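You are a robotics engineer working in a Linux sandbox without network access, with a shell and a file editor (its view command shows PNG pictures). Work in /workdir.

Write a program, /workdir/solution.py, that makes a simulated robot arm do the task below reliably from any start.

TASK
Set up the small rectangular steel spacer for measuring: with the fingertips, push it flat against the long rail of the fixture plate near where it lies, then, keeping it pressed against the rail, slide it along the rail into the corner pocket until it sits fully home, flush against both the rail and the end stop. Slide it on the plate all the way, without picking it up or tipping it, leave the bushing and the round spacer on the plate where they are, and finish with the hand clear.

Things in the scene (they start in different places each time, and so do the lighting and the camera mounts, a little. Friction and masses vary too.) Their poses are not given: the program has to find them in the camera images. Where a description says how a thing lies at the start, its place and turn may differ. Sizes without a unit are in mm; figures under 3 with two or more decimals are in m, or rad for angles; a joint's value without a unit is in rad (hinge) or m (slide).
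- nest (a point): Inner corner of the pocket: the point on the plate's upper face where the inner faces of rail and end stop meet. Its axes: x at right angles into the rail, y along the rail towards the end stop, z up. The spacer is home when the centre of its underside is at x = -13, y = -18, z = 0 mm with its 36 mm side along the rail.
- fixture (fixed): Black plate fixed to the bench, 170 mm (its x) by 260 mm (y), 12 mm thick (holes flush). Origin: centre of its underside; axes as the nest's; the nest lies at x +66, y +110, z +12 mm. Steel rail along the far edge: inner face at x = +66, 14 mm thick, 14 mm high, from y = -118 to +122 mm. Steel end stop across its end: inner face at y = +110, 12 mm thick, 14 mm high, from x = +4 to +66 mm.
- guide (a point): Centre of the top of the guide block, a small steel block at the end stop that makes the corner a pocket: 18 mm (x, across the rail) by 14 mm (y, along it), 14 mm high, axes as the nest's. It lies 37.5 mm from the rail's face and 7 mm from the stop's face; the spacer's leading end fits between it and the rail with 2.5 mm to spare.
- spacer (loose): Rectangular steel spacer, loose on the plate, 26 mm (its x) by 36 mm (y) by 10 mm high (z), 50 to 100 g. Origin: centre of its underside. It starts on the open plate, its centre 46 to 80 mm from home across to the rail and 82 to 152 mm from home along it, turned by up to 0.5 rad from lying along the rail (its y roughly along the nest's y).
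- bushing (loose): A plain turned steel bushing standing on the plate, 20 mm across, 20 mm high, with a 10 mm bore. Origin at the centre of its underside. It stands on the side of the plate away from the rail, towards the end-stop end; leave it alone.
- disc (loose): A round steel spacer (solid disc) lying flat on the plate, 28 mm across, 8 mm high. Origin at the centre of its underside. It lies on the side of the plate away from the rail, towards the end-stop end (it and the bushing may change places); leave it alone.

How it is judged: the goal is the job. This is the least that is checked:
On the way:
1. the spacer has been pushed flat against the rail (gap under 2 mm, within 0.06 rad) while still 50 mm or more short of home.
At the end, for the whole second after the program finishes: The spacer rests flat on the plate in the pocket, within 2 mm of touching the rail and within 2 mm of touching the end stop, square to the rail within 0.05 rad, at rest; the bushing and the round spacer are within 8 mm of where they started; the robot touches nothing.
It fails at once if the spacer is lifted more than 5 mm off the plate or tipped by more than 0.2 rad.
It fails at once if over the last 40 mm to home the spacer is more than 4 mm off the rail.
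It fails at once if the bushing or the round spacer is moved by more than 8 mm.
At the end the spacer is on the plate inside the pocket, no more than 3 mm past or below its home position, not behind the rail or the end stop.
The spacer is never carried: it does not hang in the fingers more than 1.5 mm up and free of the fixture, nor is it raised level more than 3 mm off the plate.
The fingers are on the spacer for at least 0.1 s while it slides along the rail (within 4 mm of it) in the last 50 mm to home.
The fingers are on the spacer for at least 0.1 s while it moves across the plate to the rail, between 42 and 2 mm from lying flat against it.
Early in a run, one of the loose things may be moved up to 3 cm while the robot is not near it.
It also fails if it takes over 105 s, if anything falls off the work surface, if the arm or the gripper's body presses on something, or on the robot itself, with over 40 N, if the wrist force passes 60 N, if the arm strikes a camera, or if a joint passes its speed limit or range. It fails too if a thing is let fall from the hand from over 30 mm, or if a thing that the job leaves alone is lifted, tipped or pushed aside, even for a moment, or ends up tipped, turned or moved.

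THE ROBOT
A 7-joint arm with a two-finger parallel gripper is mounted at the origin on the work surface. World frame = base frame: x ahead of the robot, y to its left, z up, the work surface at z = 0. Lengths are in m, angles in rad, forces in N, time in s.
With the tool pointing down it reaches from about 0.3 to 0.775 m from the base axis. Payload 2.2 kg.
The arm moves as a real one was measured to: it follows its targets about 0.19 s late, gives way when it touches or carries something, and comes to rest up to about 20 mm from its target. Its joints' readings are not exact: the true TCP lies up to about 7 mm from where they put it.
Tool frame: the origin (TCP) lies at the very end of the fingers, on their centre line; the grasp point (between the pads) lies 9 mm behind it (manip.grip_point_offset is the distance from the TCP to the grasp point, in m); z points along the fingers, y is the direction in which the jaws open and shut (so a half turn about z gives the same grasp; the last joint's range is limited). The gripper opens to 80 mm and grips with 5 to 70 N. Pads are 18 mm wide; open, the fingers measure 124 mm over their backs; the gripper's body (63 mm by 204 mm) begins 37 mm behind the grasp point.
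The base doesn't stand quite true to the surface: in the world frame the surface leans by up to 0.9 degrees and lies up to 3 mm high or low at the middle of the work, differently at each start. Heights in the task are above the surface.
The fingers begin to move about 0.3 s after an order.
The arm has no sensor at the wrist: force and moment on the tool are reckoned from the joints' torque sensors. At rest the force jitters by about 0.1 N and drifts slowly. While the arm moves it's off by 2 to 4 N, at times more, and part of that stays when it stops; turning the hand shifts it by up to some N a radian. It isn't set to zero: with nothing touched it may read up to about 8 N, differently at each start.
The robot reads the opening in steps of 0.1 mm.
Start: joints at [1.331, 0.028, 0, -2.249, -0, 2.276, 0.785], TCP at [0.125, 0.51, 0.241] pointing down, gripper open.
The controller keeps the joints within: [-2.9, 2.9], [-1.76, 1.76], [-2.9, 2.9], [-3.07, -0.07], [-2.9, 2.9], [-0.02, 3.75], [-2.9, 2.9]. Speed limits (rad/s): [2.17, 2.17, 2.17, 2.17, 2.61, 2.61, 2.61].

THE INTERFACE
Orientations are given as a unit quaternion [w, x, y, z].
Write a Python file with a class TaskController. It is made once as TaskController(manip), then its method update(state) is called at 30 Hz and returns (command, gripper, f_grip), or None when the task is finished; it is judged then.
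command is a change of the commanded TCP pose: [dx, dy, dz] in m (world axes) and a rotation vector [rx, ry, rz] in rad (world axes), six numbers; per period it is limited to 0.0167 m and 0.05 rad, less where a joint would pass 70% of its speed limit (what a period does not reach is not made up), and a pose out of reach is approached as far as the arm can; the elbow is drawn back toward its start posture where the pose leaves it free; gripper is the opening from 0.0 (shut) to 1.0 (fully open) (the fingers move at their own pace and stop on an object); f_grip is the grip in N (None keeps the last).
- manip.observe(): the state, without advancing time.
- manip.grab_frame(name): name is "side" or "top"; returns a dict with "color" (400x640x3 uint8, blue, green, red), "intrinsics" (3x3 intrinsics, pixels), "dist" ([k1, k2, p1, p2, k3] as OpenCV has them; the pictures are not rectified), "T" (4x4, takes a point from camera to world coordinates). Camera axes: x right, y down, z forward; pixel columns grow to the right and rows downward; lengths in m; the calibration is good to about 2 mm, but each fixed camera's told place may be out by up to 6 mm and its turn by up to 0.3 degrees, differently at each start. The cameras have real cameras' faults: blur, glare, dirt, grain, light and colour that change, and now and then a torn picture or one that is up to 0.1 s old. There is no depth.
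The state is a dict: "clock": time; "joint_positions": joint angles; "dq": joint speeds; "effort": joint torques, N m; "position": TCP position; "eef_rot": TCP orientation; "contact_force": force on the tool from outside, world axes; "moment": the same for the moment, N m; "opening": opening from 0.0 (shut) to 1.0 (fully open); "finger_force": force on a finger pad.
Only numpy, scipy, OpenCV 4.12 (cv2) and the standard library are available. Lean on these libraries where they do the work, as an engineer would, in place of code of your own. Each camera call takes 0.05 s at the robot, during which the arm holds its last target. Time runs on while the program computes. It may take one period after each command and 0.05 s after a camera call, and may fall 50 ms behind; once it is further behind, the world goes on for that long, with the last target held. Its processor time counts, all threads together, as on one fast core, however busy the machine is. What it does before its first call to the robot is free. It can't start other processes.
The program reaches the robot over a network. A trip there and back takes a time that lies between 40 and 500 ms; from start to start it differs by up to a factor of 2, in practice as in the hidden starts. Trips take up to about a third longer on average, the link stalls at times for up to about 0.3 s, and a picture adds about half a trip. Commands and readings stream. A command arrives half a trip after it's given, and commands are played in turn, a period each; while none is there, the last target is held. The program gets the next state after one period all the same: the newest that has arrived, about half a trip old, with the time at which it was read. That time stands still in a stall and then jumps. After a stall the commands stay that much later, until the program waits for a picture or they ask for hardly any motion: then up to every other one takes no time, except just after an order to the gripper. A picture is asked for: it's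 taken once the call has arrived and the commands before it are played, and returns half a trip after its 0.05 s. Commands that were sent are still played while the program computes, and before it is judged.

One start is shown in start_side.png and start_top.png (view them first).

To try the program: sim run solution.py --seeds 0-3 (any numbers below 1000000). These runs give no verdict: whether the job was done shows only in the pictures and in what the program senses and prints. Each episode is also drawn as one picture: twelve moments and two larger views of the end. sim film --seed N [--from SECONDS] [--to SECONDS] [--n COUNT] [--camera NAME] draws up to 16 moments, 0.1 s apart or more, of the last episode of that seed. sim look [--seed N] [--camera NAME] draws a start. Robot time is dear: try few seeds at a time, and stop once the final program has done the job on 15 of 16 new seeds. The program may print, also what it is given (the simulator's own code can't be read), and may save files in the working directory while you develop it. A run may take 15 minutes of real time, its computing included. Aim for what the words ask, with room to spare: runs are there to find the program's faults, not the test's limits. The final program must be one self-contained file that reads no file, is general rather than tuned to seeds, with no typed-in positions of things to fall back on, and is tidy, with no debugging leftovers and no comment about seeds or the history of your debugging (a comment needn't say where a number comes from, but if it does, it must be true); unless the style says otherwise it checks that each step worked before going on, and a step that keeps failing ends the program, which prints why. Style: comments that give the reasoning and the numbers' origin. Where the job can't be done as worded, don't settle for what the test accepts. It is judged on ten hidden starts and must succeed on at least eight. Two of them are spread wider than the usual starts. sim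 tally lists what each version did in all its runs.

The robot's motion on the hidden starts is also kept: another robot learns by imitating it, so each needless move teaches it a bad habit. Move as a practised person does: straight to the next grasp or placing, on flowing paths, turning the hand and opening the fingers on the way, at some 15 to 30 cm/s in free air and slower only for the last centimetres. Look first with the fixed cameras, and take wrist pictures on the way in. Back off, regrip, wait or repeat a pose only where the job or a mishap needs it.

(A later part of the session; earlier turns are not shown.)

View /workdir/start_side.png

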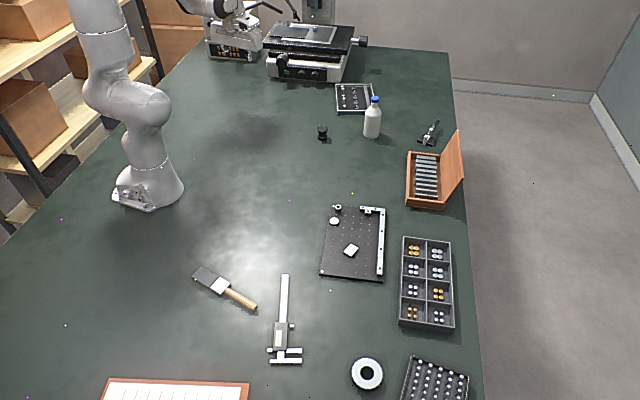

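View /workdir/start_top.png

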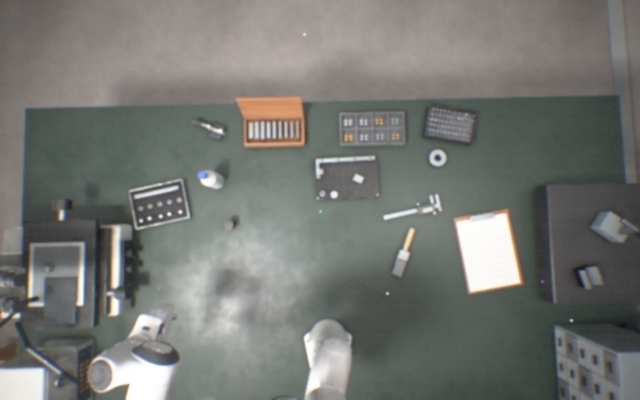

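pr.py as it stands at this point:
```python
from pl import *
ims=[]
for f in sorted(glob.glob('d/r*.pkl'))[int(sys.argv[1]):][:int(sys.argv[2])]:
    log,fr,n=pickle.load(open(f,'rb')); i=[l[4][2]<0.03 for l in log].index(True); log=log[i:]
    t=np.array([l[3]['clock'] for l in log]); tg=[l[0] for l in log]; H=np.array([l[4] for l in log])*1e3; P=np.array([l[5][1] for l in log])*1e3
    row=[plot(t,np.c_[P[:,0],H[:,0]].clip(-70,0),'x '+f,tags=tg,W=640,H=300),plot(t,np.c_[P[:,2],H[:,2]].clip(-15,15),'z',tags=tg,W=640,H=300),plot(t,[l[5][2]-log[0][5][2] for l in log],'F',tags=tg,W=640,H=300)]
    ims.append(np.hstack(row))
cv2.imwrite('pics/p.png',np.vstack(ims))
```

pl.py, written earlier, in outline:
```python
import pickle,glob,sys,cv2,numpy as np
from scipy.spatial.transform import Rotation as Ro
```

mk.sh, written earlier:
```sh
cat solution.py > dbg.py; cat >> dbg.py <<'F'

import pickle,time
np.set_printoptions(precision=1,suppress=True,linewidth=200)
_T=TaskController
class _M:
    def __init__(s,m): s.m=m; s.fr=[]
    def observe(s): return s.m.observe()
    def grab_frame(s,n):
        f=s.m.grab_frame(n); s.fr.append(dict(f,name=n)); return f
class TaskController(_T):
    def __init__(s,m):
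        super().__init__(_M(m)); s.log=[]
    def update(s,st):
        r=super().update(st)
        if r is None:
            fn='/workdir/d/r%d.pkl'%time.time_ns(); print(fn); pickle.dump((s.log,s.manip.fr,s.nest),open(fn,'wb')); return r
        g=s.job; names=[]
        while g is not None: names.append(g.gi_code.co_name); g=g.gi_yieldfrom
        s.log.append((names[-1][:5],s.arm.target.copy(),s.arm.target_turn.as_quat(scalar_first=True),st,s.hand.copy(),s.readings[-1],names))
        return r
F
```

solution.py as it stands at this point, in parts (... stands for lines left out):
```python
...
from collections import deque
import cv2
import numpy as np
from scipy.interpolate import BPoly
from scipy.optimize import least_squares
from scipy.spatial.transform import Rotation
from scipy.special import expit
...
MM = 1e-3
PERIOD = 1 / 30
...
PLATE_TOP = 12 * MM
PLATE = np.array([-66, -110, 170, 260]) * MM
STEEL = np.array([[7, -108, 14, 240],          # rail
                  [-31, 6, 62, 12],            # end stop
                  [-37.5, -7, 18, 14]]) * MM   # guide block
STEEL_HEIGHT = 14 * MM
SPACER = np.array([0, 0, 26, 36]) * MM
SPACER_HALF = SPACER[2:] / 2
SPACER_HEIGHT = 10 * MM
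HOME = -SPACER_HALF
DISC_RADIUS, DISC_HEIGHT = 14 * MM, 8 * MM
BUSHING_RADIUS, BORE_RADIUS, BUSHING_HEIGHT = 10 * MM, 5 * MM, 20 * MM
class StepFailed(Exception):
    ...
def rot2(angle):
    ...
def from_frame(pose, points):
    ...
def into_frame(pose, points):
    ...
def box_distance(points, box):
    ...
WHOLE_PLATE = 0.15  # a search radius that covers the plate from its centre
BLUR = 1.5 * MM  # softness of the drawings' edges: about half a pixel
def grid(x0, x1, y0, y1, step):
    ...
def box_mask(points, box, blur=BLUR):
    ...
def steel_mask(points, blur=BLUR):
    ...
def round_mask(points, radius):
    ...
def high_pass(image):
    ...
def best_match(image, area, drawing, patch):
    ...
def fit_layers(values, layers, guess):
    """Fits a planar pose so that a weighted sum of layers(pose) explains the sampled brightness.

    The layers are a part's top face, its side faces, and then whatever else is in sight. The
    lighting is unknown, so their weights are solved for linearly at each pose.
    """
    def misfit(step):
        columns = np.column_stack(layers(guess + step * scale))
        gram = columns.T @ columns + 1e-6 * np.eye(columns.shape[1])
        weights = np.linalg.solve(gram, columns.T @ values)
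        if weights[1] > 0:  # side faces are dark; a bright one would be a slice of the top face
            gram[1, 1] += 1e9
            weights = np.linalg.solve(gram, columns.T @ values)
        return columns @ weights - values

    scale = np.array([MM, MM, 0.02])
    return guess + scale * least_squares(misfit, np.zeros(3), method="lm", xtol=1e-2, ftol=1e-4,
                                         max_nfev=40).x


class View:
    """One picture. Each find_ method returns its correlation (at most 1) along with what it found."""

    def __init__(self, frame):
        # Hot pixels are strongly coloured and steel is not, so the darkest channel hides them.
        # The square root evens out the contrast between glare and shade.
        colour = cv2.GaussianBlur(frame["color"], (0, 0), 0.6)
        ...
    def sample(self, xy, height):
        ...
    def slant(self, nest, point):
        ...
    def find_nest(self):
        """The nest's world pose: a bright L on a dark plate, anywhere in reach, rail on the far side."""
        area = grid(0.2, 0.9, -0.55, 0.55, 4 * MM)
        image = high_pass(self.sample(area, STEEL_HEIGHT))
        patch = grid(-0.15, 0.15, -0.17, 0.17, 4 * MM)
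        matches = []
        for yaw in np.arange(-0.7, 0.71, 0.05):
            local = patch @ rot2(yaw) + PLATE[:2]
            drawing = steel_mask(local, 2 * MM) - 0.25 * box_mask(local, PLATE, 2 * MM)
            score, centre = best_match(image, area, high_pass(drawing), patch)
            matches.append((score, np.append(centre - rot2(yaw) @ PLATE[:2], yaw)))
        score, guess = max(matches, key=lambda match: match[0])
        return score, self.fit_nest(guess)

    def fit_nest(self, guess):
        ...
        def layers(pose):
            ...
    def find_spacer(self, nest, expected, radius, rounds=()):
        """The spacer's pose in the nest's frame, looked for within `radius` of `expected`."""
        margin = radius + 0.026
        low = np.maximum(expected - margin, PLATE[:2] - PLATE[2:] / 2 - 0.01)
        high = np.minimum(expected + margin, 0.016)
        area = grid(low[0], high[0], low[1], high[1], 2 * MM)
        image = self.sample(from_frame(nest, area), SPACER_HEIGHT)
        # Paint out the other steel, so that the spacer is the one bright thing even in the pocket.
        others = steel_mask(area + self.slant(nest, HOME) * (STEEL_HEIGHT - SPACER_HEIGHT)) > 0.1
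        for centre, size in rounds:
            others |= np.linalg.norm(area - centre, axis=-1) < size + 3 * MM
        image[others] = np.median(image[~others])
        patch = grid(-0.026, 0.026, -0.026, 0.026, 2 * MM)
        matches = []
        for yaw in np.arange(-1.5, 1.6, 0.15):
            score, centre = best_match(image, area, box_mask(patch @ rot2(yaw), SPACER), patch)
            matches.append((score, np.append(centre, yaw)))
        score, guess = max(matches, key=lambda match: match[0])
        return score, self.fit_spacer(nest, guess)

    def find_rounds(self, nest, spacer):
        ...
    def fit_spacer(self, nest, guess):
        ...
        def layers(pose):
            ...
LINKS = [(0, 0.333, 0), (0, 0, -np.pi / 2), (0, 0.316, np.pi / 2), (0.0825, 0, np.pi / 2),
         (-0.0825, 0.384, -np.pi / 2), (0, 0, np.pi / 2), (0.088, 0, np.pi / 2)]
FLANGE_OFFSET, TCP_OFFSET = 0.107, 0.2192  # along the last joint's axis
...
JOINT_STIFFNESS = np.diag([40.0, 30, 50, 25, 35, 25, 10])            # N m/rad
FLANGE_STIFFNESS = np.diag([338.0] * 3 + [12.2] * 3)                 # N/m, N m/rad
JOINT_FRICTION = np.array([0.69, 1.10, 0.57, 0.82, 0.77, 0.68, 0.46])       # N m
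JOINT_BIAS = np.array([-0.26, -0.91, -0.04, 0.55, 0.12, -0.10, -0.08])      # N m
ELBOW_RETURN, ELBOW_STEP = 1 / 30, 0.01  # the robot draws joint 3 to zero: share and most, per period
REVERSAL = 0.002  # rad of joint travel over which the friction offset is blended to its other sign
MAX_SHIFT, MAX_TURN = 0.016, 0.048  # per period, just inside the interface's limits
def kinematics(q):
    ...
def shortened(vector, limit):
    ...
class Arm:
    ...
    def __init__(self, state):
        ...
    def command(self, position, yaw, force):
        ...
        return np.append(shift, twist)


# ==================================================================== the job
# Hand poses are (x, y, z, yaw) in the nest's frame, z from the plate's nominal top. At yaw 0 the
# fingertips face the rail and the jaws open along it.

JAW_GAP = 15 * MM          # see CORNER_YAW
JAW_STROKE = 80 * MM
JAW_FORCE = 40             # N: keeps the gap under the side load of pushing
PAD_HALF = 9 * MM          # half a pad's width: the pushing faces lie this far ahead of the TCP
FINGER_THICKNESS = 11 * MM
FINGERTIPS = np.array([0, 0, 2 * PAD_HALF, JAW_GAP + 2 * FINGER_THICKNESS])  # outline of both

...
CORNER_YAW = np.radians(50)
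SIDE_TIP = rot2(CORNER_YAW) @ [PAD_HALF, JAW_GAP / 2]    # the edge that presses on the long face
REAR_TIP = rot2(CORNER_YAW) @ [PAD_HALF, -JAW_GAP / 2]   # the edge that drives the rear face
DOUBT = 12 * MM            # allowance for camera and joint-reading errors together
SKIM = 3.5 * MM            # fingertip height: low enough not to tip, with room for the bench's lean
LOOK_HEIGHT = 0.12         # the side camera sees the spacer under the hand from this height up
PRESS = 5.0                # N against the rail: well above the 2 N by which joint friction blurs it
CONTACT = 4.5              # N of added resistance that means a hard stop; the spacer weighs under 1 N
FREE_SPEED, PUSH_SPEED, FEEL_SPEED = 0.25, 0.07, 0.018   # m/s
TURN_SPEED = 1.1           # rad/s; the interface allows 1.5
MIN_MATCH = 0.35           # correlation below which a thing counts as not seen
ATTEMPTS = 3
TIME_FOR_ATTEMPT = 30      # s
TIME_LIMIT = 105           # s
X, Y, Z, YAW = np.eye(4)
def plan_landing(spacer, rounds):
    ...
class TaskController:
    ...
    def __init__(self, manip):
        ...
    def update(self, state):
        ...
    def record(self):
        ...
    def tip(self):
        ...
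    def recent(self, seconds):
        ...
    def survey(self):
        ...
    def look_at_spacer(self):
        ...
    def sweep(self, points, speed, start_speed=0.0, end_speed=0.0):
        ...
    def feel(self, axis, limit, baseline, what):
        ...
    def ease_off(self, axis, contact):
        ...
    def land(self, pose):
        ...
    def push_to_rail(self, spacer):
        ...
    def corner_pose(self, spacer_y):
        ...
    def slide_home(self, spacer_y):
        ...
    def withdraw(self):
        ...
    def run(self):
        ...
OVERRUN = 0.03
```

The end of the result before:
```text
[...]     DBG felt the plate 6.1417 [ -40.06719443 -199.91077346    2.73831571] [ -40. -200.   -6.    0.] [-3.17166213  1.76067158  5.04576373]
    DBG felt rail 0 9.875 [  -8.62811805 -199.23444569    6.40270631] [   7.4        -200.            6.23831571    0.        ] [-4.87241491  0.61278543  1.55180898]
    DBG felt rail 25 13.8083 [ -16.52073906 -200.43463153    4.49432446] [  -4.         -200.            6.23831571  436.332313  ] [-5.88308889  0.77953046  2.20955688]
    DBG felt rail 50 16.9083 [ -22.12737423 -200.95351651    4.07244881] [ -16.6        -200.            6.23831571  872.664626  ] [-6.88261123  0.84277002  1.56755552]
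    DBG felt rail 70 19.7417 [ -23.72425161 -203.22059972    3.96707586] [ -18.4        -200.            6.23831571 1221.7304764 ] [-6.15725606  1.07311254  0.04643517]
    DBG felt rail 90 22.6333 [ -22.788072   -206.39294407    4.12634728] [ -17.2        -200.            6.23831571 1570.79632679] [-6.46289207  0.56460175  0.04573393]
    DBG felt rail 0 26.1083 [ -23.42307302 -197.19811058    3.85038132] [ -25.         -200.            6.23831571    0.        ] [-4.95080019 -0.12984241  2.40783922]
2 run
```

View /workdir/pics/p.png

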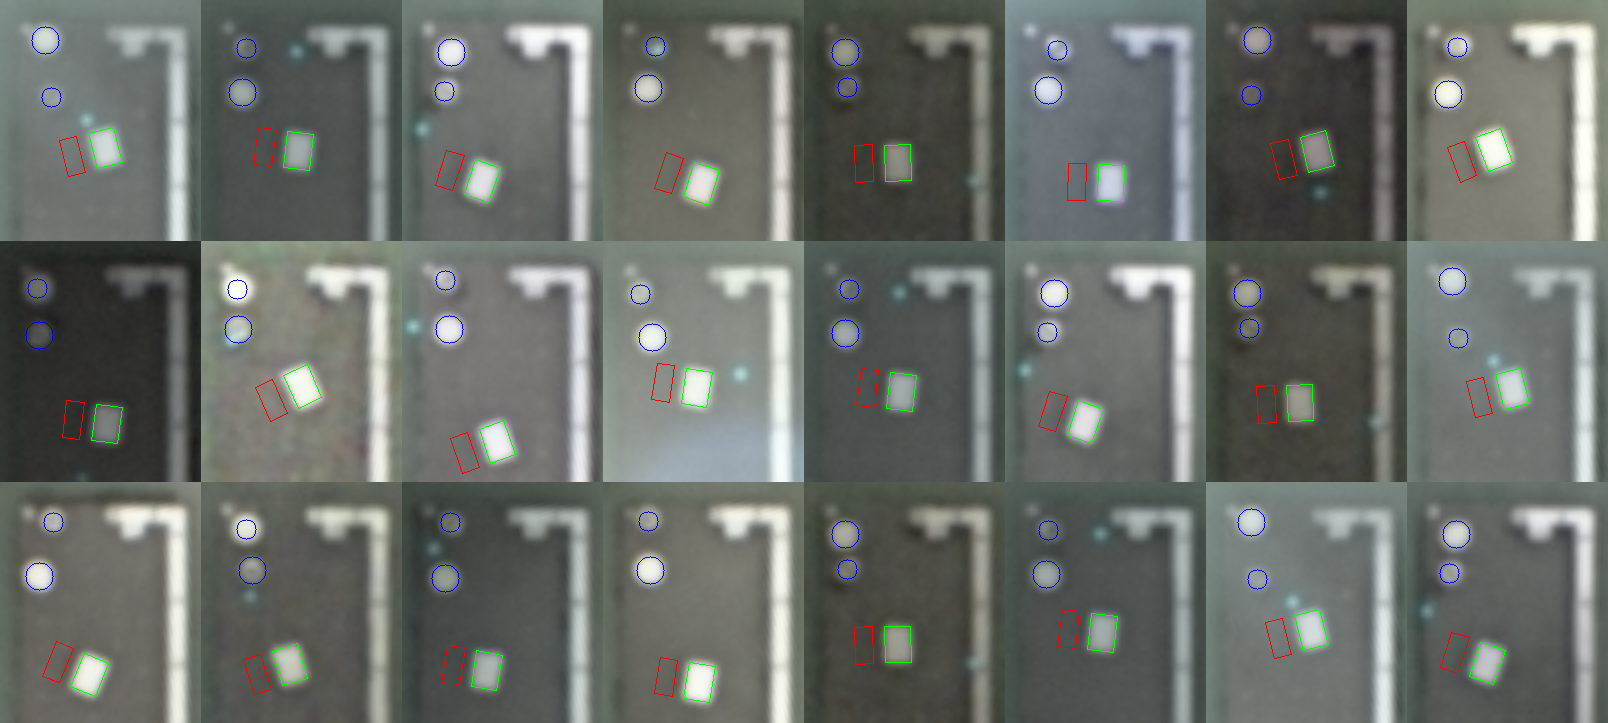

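```bash
cd /workdir; python3 - <<'E'
s=open('solution.py').read()
a=s.index("JAW_GAP = 15")
s=s[:a]+'''JAW_GAP = 9 * MM           # see CORNER_YAW
JAW_STROKE = 80 * MM
JAW_FORCE = 40             # N: keeps the gap under the side load of pushing
PAD_HALF = 9 * MM          # half a pad's width: the pushing faces lie this far ahead of the TCP
FINGER_THICKNESS = 15 * MM  # measured by touching the rail with the hand at several angles
FINGERTIPS = np.array([0, 0, 2 * PAD_HALF, JAW_GAP + 2 * FINGER_THICKNESS])  # outline of both

# Turned by this much, the fingertips straddle the spacer's free corner by 7 and 6 mm, and at home
# their outline stays some 7 mm from both the rail and the guide block.
CORNER_YAW = np.radians(50)
SIDE_TIP = rot2(CORNER_YAW) @ [PAD_HALF, JAW_GAP / 2]    # the edge that presses on the long face
REAR_TIP = rot2(CORNER_YAW) @ [PAD_HALF, -JAW_GAP / 2]   # the edge that drives the rear face

DOUBT = 12 * MM            # allowance for the cameras' and the joint readings' errors together
OVERRUN = 35 * MM          # how far the target may lead the fingertips before a contact shows
SKIM = 4 * MM              # fingertip height: under the spacer's middle, with room for the bench's lean
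LOOK_HEIGHT = 0.12         # the side camera sees the spacer under the hand from this height up
PRESS = np.array([5.0, 0, -1.0])  # N: into the rail, and a little down so the spacer cannot ride up
CONTACT = 4.0              # N of added resistance that means a hard stop; the spacer weighs under 1 N
SNAG = 20.0                # N sideways that no step needs; leaves room for the delay below the 60 N limit

FREE_SPEED, PUSH_SPEED = 0.25, 0.07   # m/s
FEEL_SPEED, LAND_SPEED = 0.018, 0.013  # m/s: about 0.5 s passes before a contact can be answered
TURN_SPEED = 1.1           # rad/s; the interface allows 1.5
MIN_MATCH = 0.55           # correlation below which the spacer counts as not seen (0.75 in bad glare)
ATTEMPTS = 3
LAST_START = 75            # s: a later attempt might not end within the 105 s allowed

X, Y, Z, YAW = np.eye(4)


def plan_landing(spacer, rounds):
    """Hand pose (x, y, yaw) behind the spacer's long face, with room for DOUBT where there is any.

    Square behind the middle of the face is best; it gives way to the round parts and the plate's edge.
    """
    corners = SPACER_HALF * [[-1, -1], [-1, 1]]
    options = []
    for share in (1, 0.75, 0.5):
        yaw = share * np.clip(spacer[2], -0.8, 0.8)
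        depth = PAD_HALF - (corners @ rot2(spacer[2] - yaw).T)[:, 0].min()
        for gap in DOUBT * np.array([1, 0.8, 0.6]):
            for aside in np.array([0, -3, 3, -6, 6, -9]) * MM:
                pose = np.append(spacer[:2] + rot2(yaw) @ [-depth - gap, aside], yaw)
                room = [box_distance(into_frame(pose, centre), FINGERTIPS) - radius
                        for centre, radius in rounds]
                room += [gap, pose[0] + PAD_HALF - (PLATE[0] - PLATE[2] / 2)]
                # The cost is in m squared; a turn counts as the gap it opens 15 mm along the face.
                cost = np.sum(np.maximum(DOUBT - np.array(room), 0) ** 2)
                options.append((cost + 0.3 * aside ** 2 + (15 * MM * (yaw - spacer[2])) ** 2, pose))
    return min(options, key=lambda option: option[0])[1]


def at_rail(spacer):
    """Whether a picture shows the spacer flat on the rail, as far as a 3 mm pixel can tell."""
    return abs(spacer[0] - HOME[0]) < 3 * MM and abs(spacer[2]) < 0.2


def at_home(spacer):
    """Touch makes the spacer flush. This rules out a false stop, as on the guide, 14 mm short."""
    return at_rail(spacer) and abs(spacer[1] - HOME[1]) < 6 * MM


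class TaskController:
    """The job is written as a generator that yields once per control period."""

    def __init__(self, manip):
        self.manip = manip
        self.state = manip.observe()
        self.arm = Arm(self.state)
        self.readings = deque(maxlen=60)  # (clock, TCP, force), the latter two in the nest's frame
        self.nest = None                  # world pose of the nest, from both cameras
        self.side_nest = None             # the same as the side camera alone sees it
        self.rounds = []
        self.hand = None                  # wanted hand pose
        self.force = np.zeros(3)          # wanted force from the fingertips, in the nest's axes
        self.unloaded = None              # force reading just before the fingertips landed
        self.plate_z = None               # height of the plate in the arm's readings, once felt
        self.rail_x = None                # face of the rail in the arm's readings, once felt
        self.job = self.run()

    def update(self, state):
        self.state = state
        if self.nest is not None:
            self.record()
        try:
            next(self.job)
        except StopIteration:
            return None
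        except StepFailed as failure:
            print(f"Giving up: {failure}.")
            return None
        position = np.append(from_frame(self.nest, self.hand[:2]), PLATE_TOP + self.hand[2])
        force = np.append(rot2(self.nest[2]) @ self.force[:2], self.force[2])
        command = self.arm.command(position, self.nest[2] + self.hand[3], force)
        return command, JAW_GAP / JAW_STROKE, JAW_FORCE

    # ---- sensing

    def record(self):
        if self.readings and self.state["clock"] <= self.readings[-1][0]:
            return  # the link has stalled
        position, force = self.state["position"], self.state["contact_force"]
        self.readings.append((self.state["clock"],
                              np.append(into_frame(self.nest, position[:2]), position[2] - PLATE_TOP),
                              np.append(force[:2] @ rot2(self.nest[2]), force[2])))

    @property
    def tip(self):
        return self.readings[-1][1]

    def recent(self, seconds):
        """TCP velocity and median force over the newest readings."""
        clock, tip, force = (np.array(column) for column in zip(*self.readings))
        first = max(np.searchsorted(clock, clock[-1] - seconds) - 1, 0)
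        velocity = (tip[-1] - tip[first]) / max(clock[-1] - clock[first], PERIOD)
        return velocity, np.median(force[first:], axis=0)

    def survey(self):
        """Finds the fixture and the parts with both cameras; returns the spacer's pose."""
        for _ in range(ATTEMPTS):
            top, side = (View(self.manip.grab_frame(name)) for name in ("top", "side"))
            top_nest, side_nest = top.find_nest(), side.find_nest()
            score, spacer = top.find_spacer(top_nest, PLATE[:2], WHOLE_PLATE)
            # The errors of the cameras' mounts can put their estimates some 25 mm apart.
            agreed = np.all(np.abs(top_nest - side_nest) < [0.03, 0.03, 0.05])
            if agreed and score > MIN_MATCH:
                # The side camera looks at a slant, so errors of height add to its error in y.
                self.nest = top_nest + [0.5, 0.35, 0.4] * (side_nest - top_nest)
                self.side_nest = side_nest
                self.rounds = top.find_rounds(top_nest, spacer)
                print('DBG survey', round(score,2), (top_nest-side_nest)*1e3, top_nest*1e3, spacer*1e3, [c*1e3 for c, r in self.rounds])
                return spacer
        raise StepFailed("the cameras do not agree on a fixture with a spacer on it")

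    def look_at_spacer(self, expected):
        """The spacer's pose from the side camera, which sees under the raised hand."""
        for _ in range(ATTEMPTS):
            view = View(self.manip.grab_frame("side"))
            for radius in (40 * MM, WHOLE_PLATE):
                score, spacer = view.find_spacer(self.side_nest, expected, radius, self.rounds)
                print('DBG look', self.state['clock'], round(score,2), spacer*1e3)
                if score > MIN_MATCH:
                    return spacer
        raise StepFailed("the spacer cannot be seen on the plate")

    # ---- motion

    def sweep(self, points, speed, start_speed=0.0, end_speed=0.0):
        """Follows the Bezier curve from the present pose with the further control points `points`."""
        curve = BPoly(np.array([self.hand, *points])[:, None], [0, 1])(np.linspace(0, 1, 100))
        steps = np.diff(curve, axis=0)
        # Turning is counted as distance, so that it too keeps to its speed.
        lengths = np.maximum(np.linalg.norm(steps[:, :3], axis=1), np.abs(steps[:, 3]) * speed / TURN_SPEED)
        way = np.append(0, np.cumsum(lengths))
        acceleration = speed / 0.35  # full speed is reached in 0.35 s
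        done = 0.0
        while done < way[-1]:
            rising = np.sqrt(start_speed ** 2 + 2 * acceleration * done) + acceleration * PERIOD / 2
            falling = np.sqrt(end_speed ** 2 + 2 * acceleration * (way[-1] - done))
            done += min(speed, rising, falling) * PERIOD
            self.hand = np.array([np.interp(done, way, column) for column in curve.T])
            yield

    def guarded(self, motion):
        """Runs a motion on the plate, and stops it if the fingertips catch on something fixed."""
        for _ in motion:
            if np.linalg.norm((self.recent(0.05)[1] - self.unloaded)[:2]) > SNAG:
                raise StepFailed("the fingertips caught on something")
            yield

    def feel(self, axis, speed, expected, what):
        """Creeps along `axis` to a hard stop near the coordinate `expected`; returns the TCP there.

        The force reading wanders by a few N while the arm moves, so the arm must also have stopped.
        """
        direction, baseline = axis[:3], self.recent(0.4)[1]
        while self.hand @ axis < expected + DOUBT + OVERRUN:
            velocity, force = self.recent(0.1)
            if (baseline - force) @ direction > CONTACT and velocity @ direction < speed / 3:
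                print('DBG felt', what, self.state['clock'], self.tip*1e3, round((self.tip @ direction - expected)*1e3,1), force-baseline)
                if abs(self.tip @ direction - expected) > DOUBT + 5 * MM:
                    break
                return self.tip
            self.hand = self.hand + axis * speed * PERIOD
            yield
        raise StepFailed(f"{what} was not felt where the cameras put it")

    def ease_off(self, position):
        """Takes the wound-up spring out of the arm by drawing the target back to `position`."""
        start, end, force = self.hand, np.append(position, self.hand[3]), self.force
        for share in np.linspace(0, 1, 6)[1:]:
            self.hand = start + share * (end - start)
            self.force = force * (1 - share)
            yield

    # ---- steps

    def approach(self, spacer):
        """From the start pose to above the landing place, turning the hand and setting the jaws."""
        x_axis = Rotation.from_quat(self.state["eef_rot"], scalar_first=True).apply([1, 0, 0])
        self.hand = np.append(self.tip, np.arctan2(x_axis[1], x_axis[0]) - self.nest[2])
        above = np.insert(plan_landing(spacer, self.rounds), 2, LOOK_HEIGHT)
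        bend = 0.2 * self.hand + 0.8 * above + 0.06 * Z  # stays high over what stands on the bench
        yield from self.sweep([bend, above], FREE_SPEED)

    def land(self, pose):
        """Comes down at (x, y, yaw) and feels for the plate."""
        low = np.insert(pose, 2, DOUBT)
        yield from self.sweep([low + 0.07 * Z, low + 0.04 * Z, low], 0.7 * FREE_SPEED, end_speed=LAND_SPEED)
        self.unloaded = self.recent(0.4)[1]
        contact = yield from self.feel(-Z, LAND_SPEED, 0, "the plate")
        self.plate_z = contact[2]
        yield from self.ease_off([*self.hand[:2], self.plate_z])

    def push_to_rail(self, spacer):
        """Pushes the spacer across in an arc that turns it parallel to the rail; returns its y there."""
        start = np.array([*self.hand[:2], self.plate_z + SKIM, self.hand[3]])
        ahead = np.append(rot2(start[3])[:, 0], [0, 0])
        aside = into_frame(start[[0, 1, 3]], spacer[:2])[1]
        stop_x = -SPACER[2] - PAD_HALF
        span = max(stop_x - DOUBT - start[0], MM)
        # The spacer is to meet the rail well short of the pocket, so the arc bends away if need be.
        end_y = start[1] + 0.6 * span * ahead[1]
        end_y -= np.clip(end_y + aside - (HOME[1] - 65 * MM), 0, 0.25 * span)
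        near = np.array([start[0] + span, end_y, start[2], 0])
        arc = [start, start + 0.5 * span * ahead, near - 0.25 * span * X, near]
        yield from self.guarded(self.sweep(arc, PUSH_SPEED, end_speed=FEEL_SPEED))
        # Without the spacer in between, the fingertips would stop 26 mm further on and fail the check.
        contact = yield from self.feel(X, FEEL_SPEED, stop_x, "the spacer's stop against the rail")
        self.rail_x = contact[0] - stop_x
        yield from self.ease_off([contact[0], *self.hand[1:3]])
        return contact[1] + aside

    def corner_pose(self, spacer_y):
        """Hand pose with both fingertips on the free corner of a spacer that lies against the rail."""
        return np.array([self.rail_x - SPACER[2] - SIDE_TIP[0], spacer_y - SPACER_HALF[1] - REAR_TIP[1],
                         self.plate_z + SKIM, CORNER_YAW])

    def swing_behind(self, spacer_y):
        """From the long face round to behind the free corner, turning the hand on the way."""
        behind = self.corner_pose(spacer_y) - DOUBT * Y
        clear = self.hand - 14 * MM * X - 8 * MM * Y
        wide = behind - 22 * MM * X - 4 * MM * Y
        yield from self.guarded(self.sweep([clear, wide, behind - 10 * MM * Y, behind - 4 * MM * Y, behind],
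                                           PUSH_SPEED, end_speed=PUSH_SPEED / 2))

    def slide_home(self, spacer_y):
        """Takes up the corner, presses the spacer to the rail and slides it on to the end stop."""
        corner, home = self.corner_pose(spacer_y), self.corner_pose(HOME[1])
        for _ in self.guarded(self.sweep([home - DOUBT * Y], PUSH_SPEED, PUSH_SPEED / 2, FEEL_SPEED)):
            # Pressing sets in once the side fingertip is past the corner and can bear on the long face.
            self.force = PRESS * np.clip((self.hand[1] - corner[1]) / (8 * MM) + 0.5, 0, 1)
            yield
        self.force = PRESS
        contact = yield from self.feel(Y, FEEL_SPEED, home[1], "the end stop")
        print('DBG side offset', round((contact[0]-home[0])*1e3,1), 'z', round((contact[2]-self.plate_z)*1e3,1))
        yield from self.ease_off([self.hand[0], contact[1], self.hand[2]])

    def withdraw(self):
        """Backs away from the spacer before rising, since rising in touch with it would tip it."""
        back = self.hand - 25 * MM * np.append(rot2(self.hand[3])[:, 0], [0, 0])
        top = np.array([*back[:2], LOOK_HEIGHT, back[3]])
        yield from self.sweep([back, back + 0.01 * Z, top], 0.8 * FREE_SPEED)

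    def attempt(self, spacer):
        if self.rail_x is not None and at_rail(spacer):  # only the slide is left to do
            spacer_y = spacer[1]
            yield from self.land((self.corner_pose(spacer_y) - (DOUBT + 4 * MM) * Y)[[0, 1, 3]])
            yield from self.sweep([self.corner_pose(spacer_y) - DOUBT * Y], PUSH_SPEED / 2)
        else:
            yield from self.land(plan_landing(spacer, self.rounds))
            spacer_y = yield from self.push_to_rail(spacer)
            yield from self.swing_behind(spacer_y)
        yield from self.slide_home(spacer_y)

    def run(self):
        spacer = self.survey()
        self.record()
        yield from self.approach(spacer)
        # The spacer may have been moved meanwhile. If not, the top camera's estimate is the better one.
        seen = self.look_at_spacer(spacer[:2])
        if np.linalg.norm(seen[:2] - spacer[:2]) > 5 * MM or abs(seen[2] - spacer[2]) > 0.15:
            spacer = seen

        for _ in range(ATTEMPTS):
            trouble = None
            try:
                yield from self.attempt(spacer)
            except StepFailed as failure:
                trouble = str(failure)
                yield from self.ease_off(self.tip)
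            yield from self.withdraw()
            spacer = self.look_at_spacer(HOME)
            if trouble is None and at_home(spacer):
                print("The spacer is home.")
                return
            trouble = trouble or "the picture does not show the spacer in the pocket"
            print(f"Not done: {trouble}.")
            if self.state["clock"] > LAST_START:
                break
        raise StepFailed(trouble)
'''
s=s.replace('''        score, guess = max(matches, key=lambda match: match[0])
        return score, self.fit_nest(guess)''','''        return self.fit_nest(max(matches, key=lambda match: match[0])[1])''')
s=s.replace('''"""One picture. Each find_ method returns its correlation (at most 1) along with what it found."""''','''"""One picture, and the searches in it."""''')
s=s.replace('''"""The spacer's pose in the nest's frame, looked for within `radius` of `expected`."""''','''"""Correlation and pose (nest's frame) of the best match within `radius` of `expected`."""''')
open('solution.py','w').write(s)
E
sed -i "s/s.log.append((names\[-1\]\[:5\]/s.log.append((([n for n in names if n not in ('sweep','guarded')][-1][:4])/" mk.sh
sh mk.sh; sim run dbg.py --seeds 0-3 | grep -v drawn; python3 pr.py -4 4
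```

View /workdir/pics/p.png

```text
seed 0: ran (15.62 s, 0.15 s of it while the program computed)
  peaks (forces smoothed over 0.04 s; joint_speed as a share of its limit): {'wrist_N': 16.15, 'joint_speed': 0.39}
  printed:
    DBG survey 0.97 [  6.7   0.2 -12.4] [ 629.4   65.  -292.9] [ -64.9 -107.7  238.2] [array([-125.,    0.]), array([-119.3,  -56.6])]
    DBG look 3.6333 0.8 [ -66.1 -107.3  217.7]
    DBG felt the plate 6.0083 [ -97.3 -115.6    5.3] -5.3 [-3.4 -1.4  4.7]
    DBG felt the spacer's stop against the rail 8.7833 [ -33.1 -108.4   10. ] 1.9 [-4.4 -1.3  2.1]
    DBG felt the end stop 12.75 [-22.  -50.7   9.4] -10.7 [-0.4 -4.1  1.9]
    DBG side offset 4.4 z 4.1
    DBG look 13.8417 0.8 [-14.7 -16.3 -17.1]
    The spacer is home.
    /workdir/d/r1799222079851295381.pkl
seed 1: ran (16.32 s, 0.13 s of it while the program computed)
  peaks (forces smoothed over 0.04 s; joint_speed as a share of its limit): {'wrist_N': 14.28, 'joint_speed': 0.39}
  printed:
    DBG survey 0.98 [-7.3 15.9  2.8] [597.2  37.4 -23.3] [ -72.8 -110.5 -114.3] [array([-129.,  -52.]), array([-127.2,   -8.2])]
    DBG look 3.8167 0.89 [ -72.9 -110.  -166.1]
    DBG felt the plate 6.35 [-106.2 -106.8    3.3] -3.3 [-5.7  0.8  6.5]
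    DBG felt the spacer's stop against the rail 9.3833 [ -30.5 -110.2    7.8] 4.5 [-4.   0.2  2.2]
    DBG felt the end stop 13.4417 [-22.3 -50.7   6.9] -10.7 [-0.3 -4.   1. ]
    DBG side offset 1.5 z 3.6
    DBG look 14.55 0.83 [-14.1 -17.  -19.3]
    The spacer is home.
    /workdir/d/r1799222080646836193.pkl
seed 2: ran (16.41 s, 0.12 s of it while the program computed)
  peaks (forces smoothed over 0.04 s; joint_speed as a share of its limit): {'wrist_N': 18.74, 'joint_speed': 0.38}
  printed:
    DBG survey 0.97 [ 1.1 -0.4 -8.4] [501.8 152.1 196.5] [ -76.4 -122.1   25.4] [array([-129.,  -12.]), array([-126.7,  -46.6])]
    DBG look 3.5083 0.94 [ -76.3 -122.9   35.8]
    DBG felt the plate 6.375 [-109.2 -123.2    1.4] -1.4 [-6.2 -0.3 11.2]
    DBG felt the spacer's stop against the rail 9.0833 [ -38.4 -122.     5.6] -3.4 [-4.4 -0.4  2.8]
    DBG felt the end stop 13.45 [-28.4 -47.9   5.7] -7.9 [-1.7 -4.2  1.5]
    DBG side offset 3.4 z 4.3
    DBG look 14.55 0.81 [-13.4 -17.4   6.5]
    The spacer is home.
    /workdir/d/r1799222080831129452.pkl
seed 3: ran (17.31 s, 0.13 s of it while the program computed)
  peaks (forces smoothed over 0.04 s; joint_speed as a share of its limit): {'wrist_N': 12.86, 'joint_speed': 0.4}
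  printed:
    DBG survey 0.97 [-1.3  4.4 -4. ] [649.9 134.6  49.1] [ -90.3 -140.7 -314.2] [array([-121.,  -12.]), array([-127.8,  -50.6])]
    DBG look 3.6917 0.92 [ -89.2 -139.5 -346.5]
    DBG felt the plate 6.3833 [-122.4 -130.3    0.8] -0.8 [-3.1  0.3  8.5]
    DBG felt the spacer's stop against the rail 9.3833 [ -34.2 -144.4    5.4] 0.8 [-4.  -0.8  1.7]
    DBG felt the end stop 14.3833 [-23.8 -44.3   5. ] -4.3 [ 0.1 -4.1  0. ]
    DBG side offset 3.7 z 4.2
    DBG look 15.5167 0.84 [-13.7 -17.8 -10.3]
    The spacer is home.
    /workdir/d/r1799222081221868499.pkl
4 run
```

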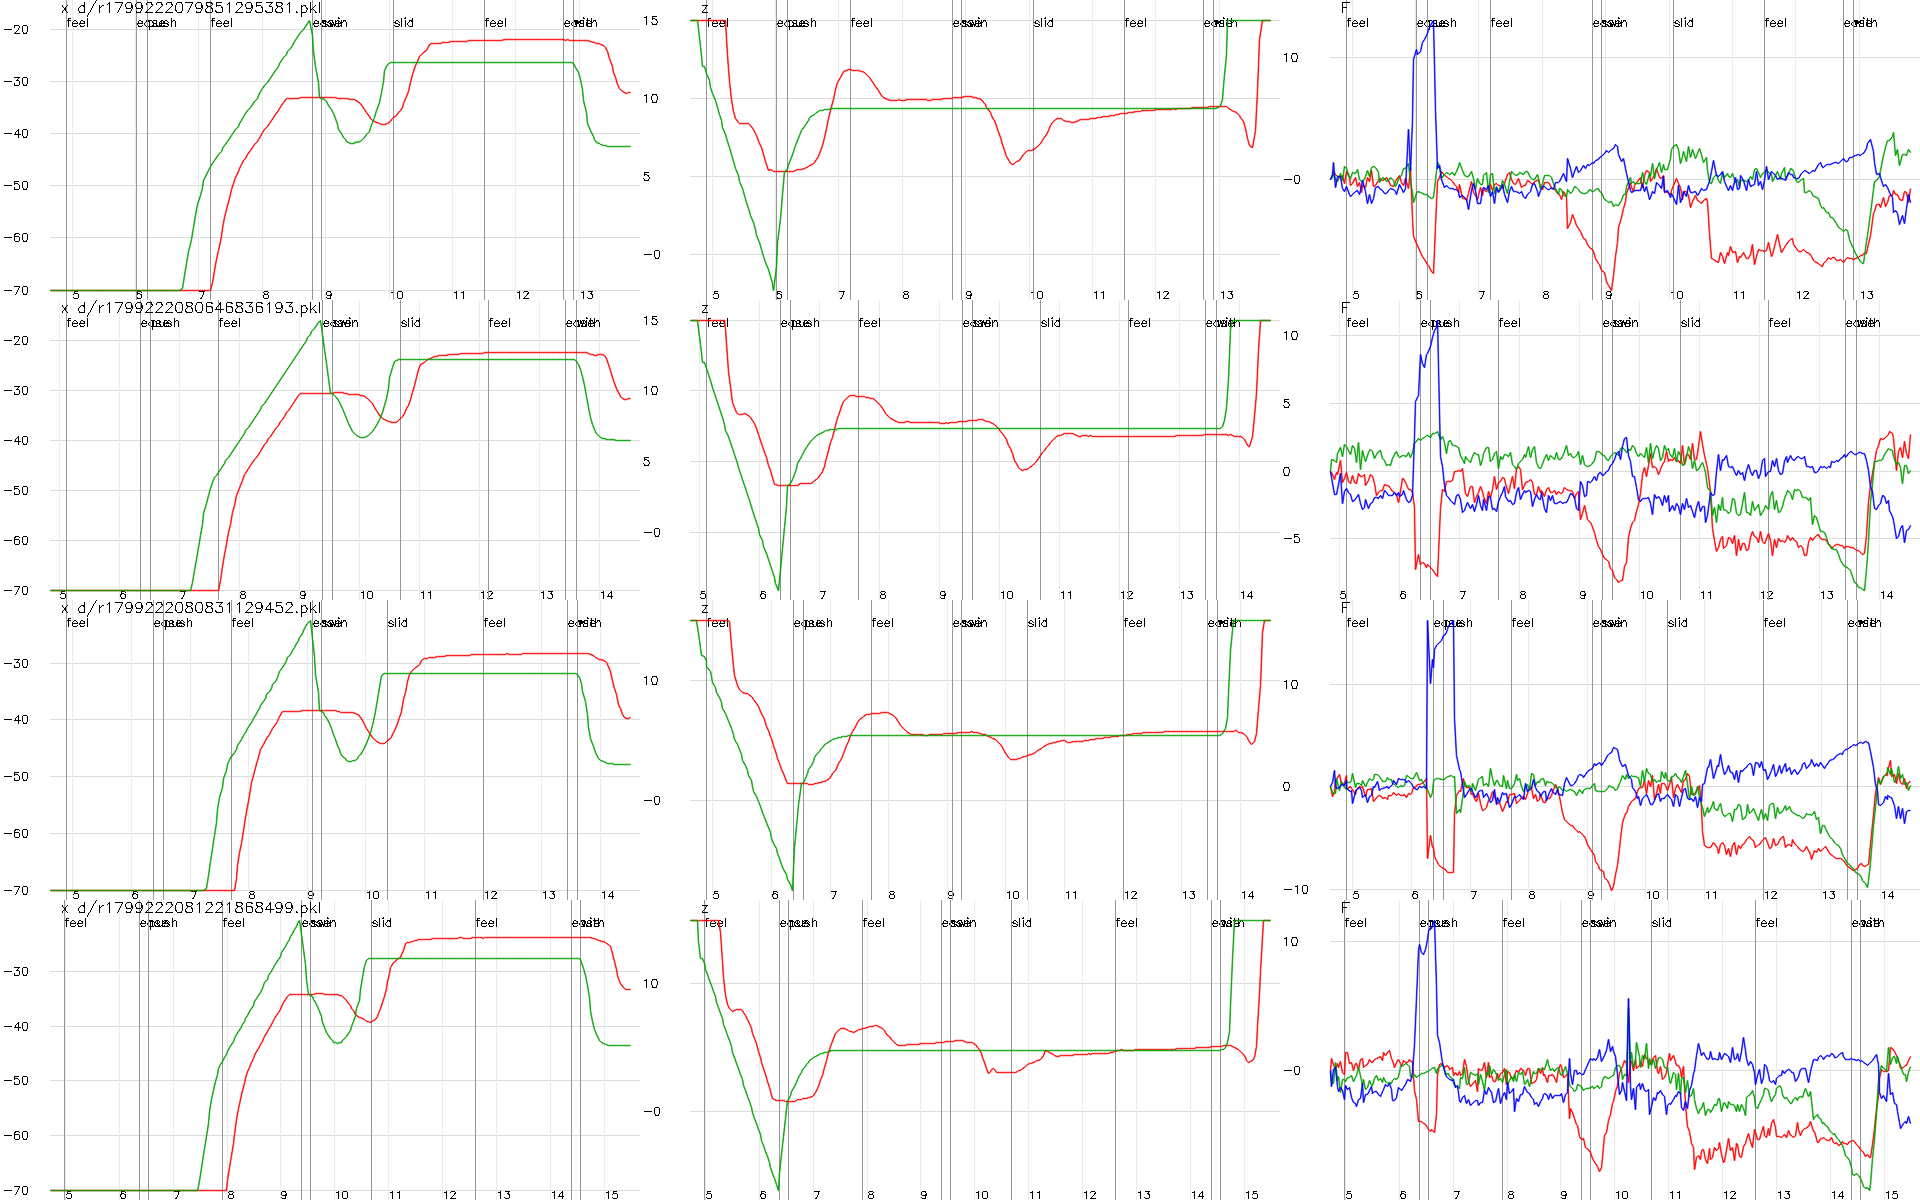

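```bash
cd /workdir; cat > dz.py <<'E'
from pl import *; import solution as S
ims=[]
for f in sorted(glob.glob('d/r*.pkl'))[-4:]:
    log,fr,n=pickle.load(open(f,'rb')); i=[l[0] for l in log].index('push')+12; log=log[i:-25]
    t=np.array([l[3]['clock'] for l in log]); out=[]
    for l in log:
        _,_,J,Fl=S.kinematics(l[3]['joint_positions']); K=S.JOINT_STIFFNESS+Fl.T@S.FLANGE_STIFFNESS@Fl
        D=np.diag([4,6,5,5,3,2,1])*.82+Fl.T@np.diag([9.4]*3+[.42]*3)@Fl
        e=-J@np.linalg.solve(K,D@l[3]['dq']); out.append([(l[5][1][2]-log[20][4][2])*1e3,e[2]*1e3,(J@l[3]['dq'])[0]*30])
    ims.append(plot(t,np.clip(out,-5,5),'z err red, predicted green, vx blue',tags=[l[0] for l in log],W=1200,H=260))
print(np.round(J@np.linalg.solve(K,D@np.linalg.pinv(J)),3))
cv2.imwrite('pics/p.png',np.vstack(ims))
E
python3 dz.py
```

View /workdir/pics/p.png

```text
[[ 0.1    0.01  -0.029 -0.002  0.01  -0.   ]
 [ 0.009  0.036 -0.004  0.003  0.002 -0.   ]
 [-0.031 -0.005  0.062  0.    -0.003  0.   ]
 [ 0.001 -0.021 -0.005  0.073  0.003  0.004]
 [ 0.02  -0.     0.034  0.003  0.058  0.   ]
 [ 0.004 -0.028  0.     0.008  0.001  0.053]]
```

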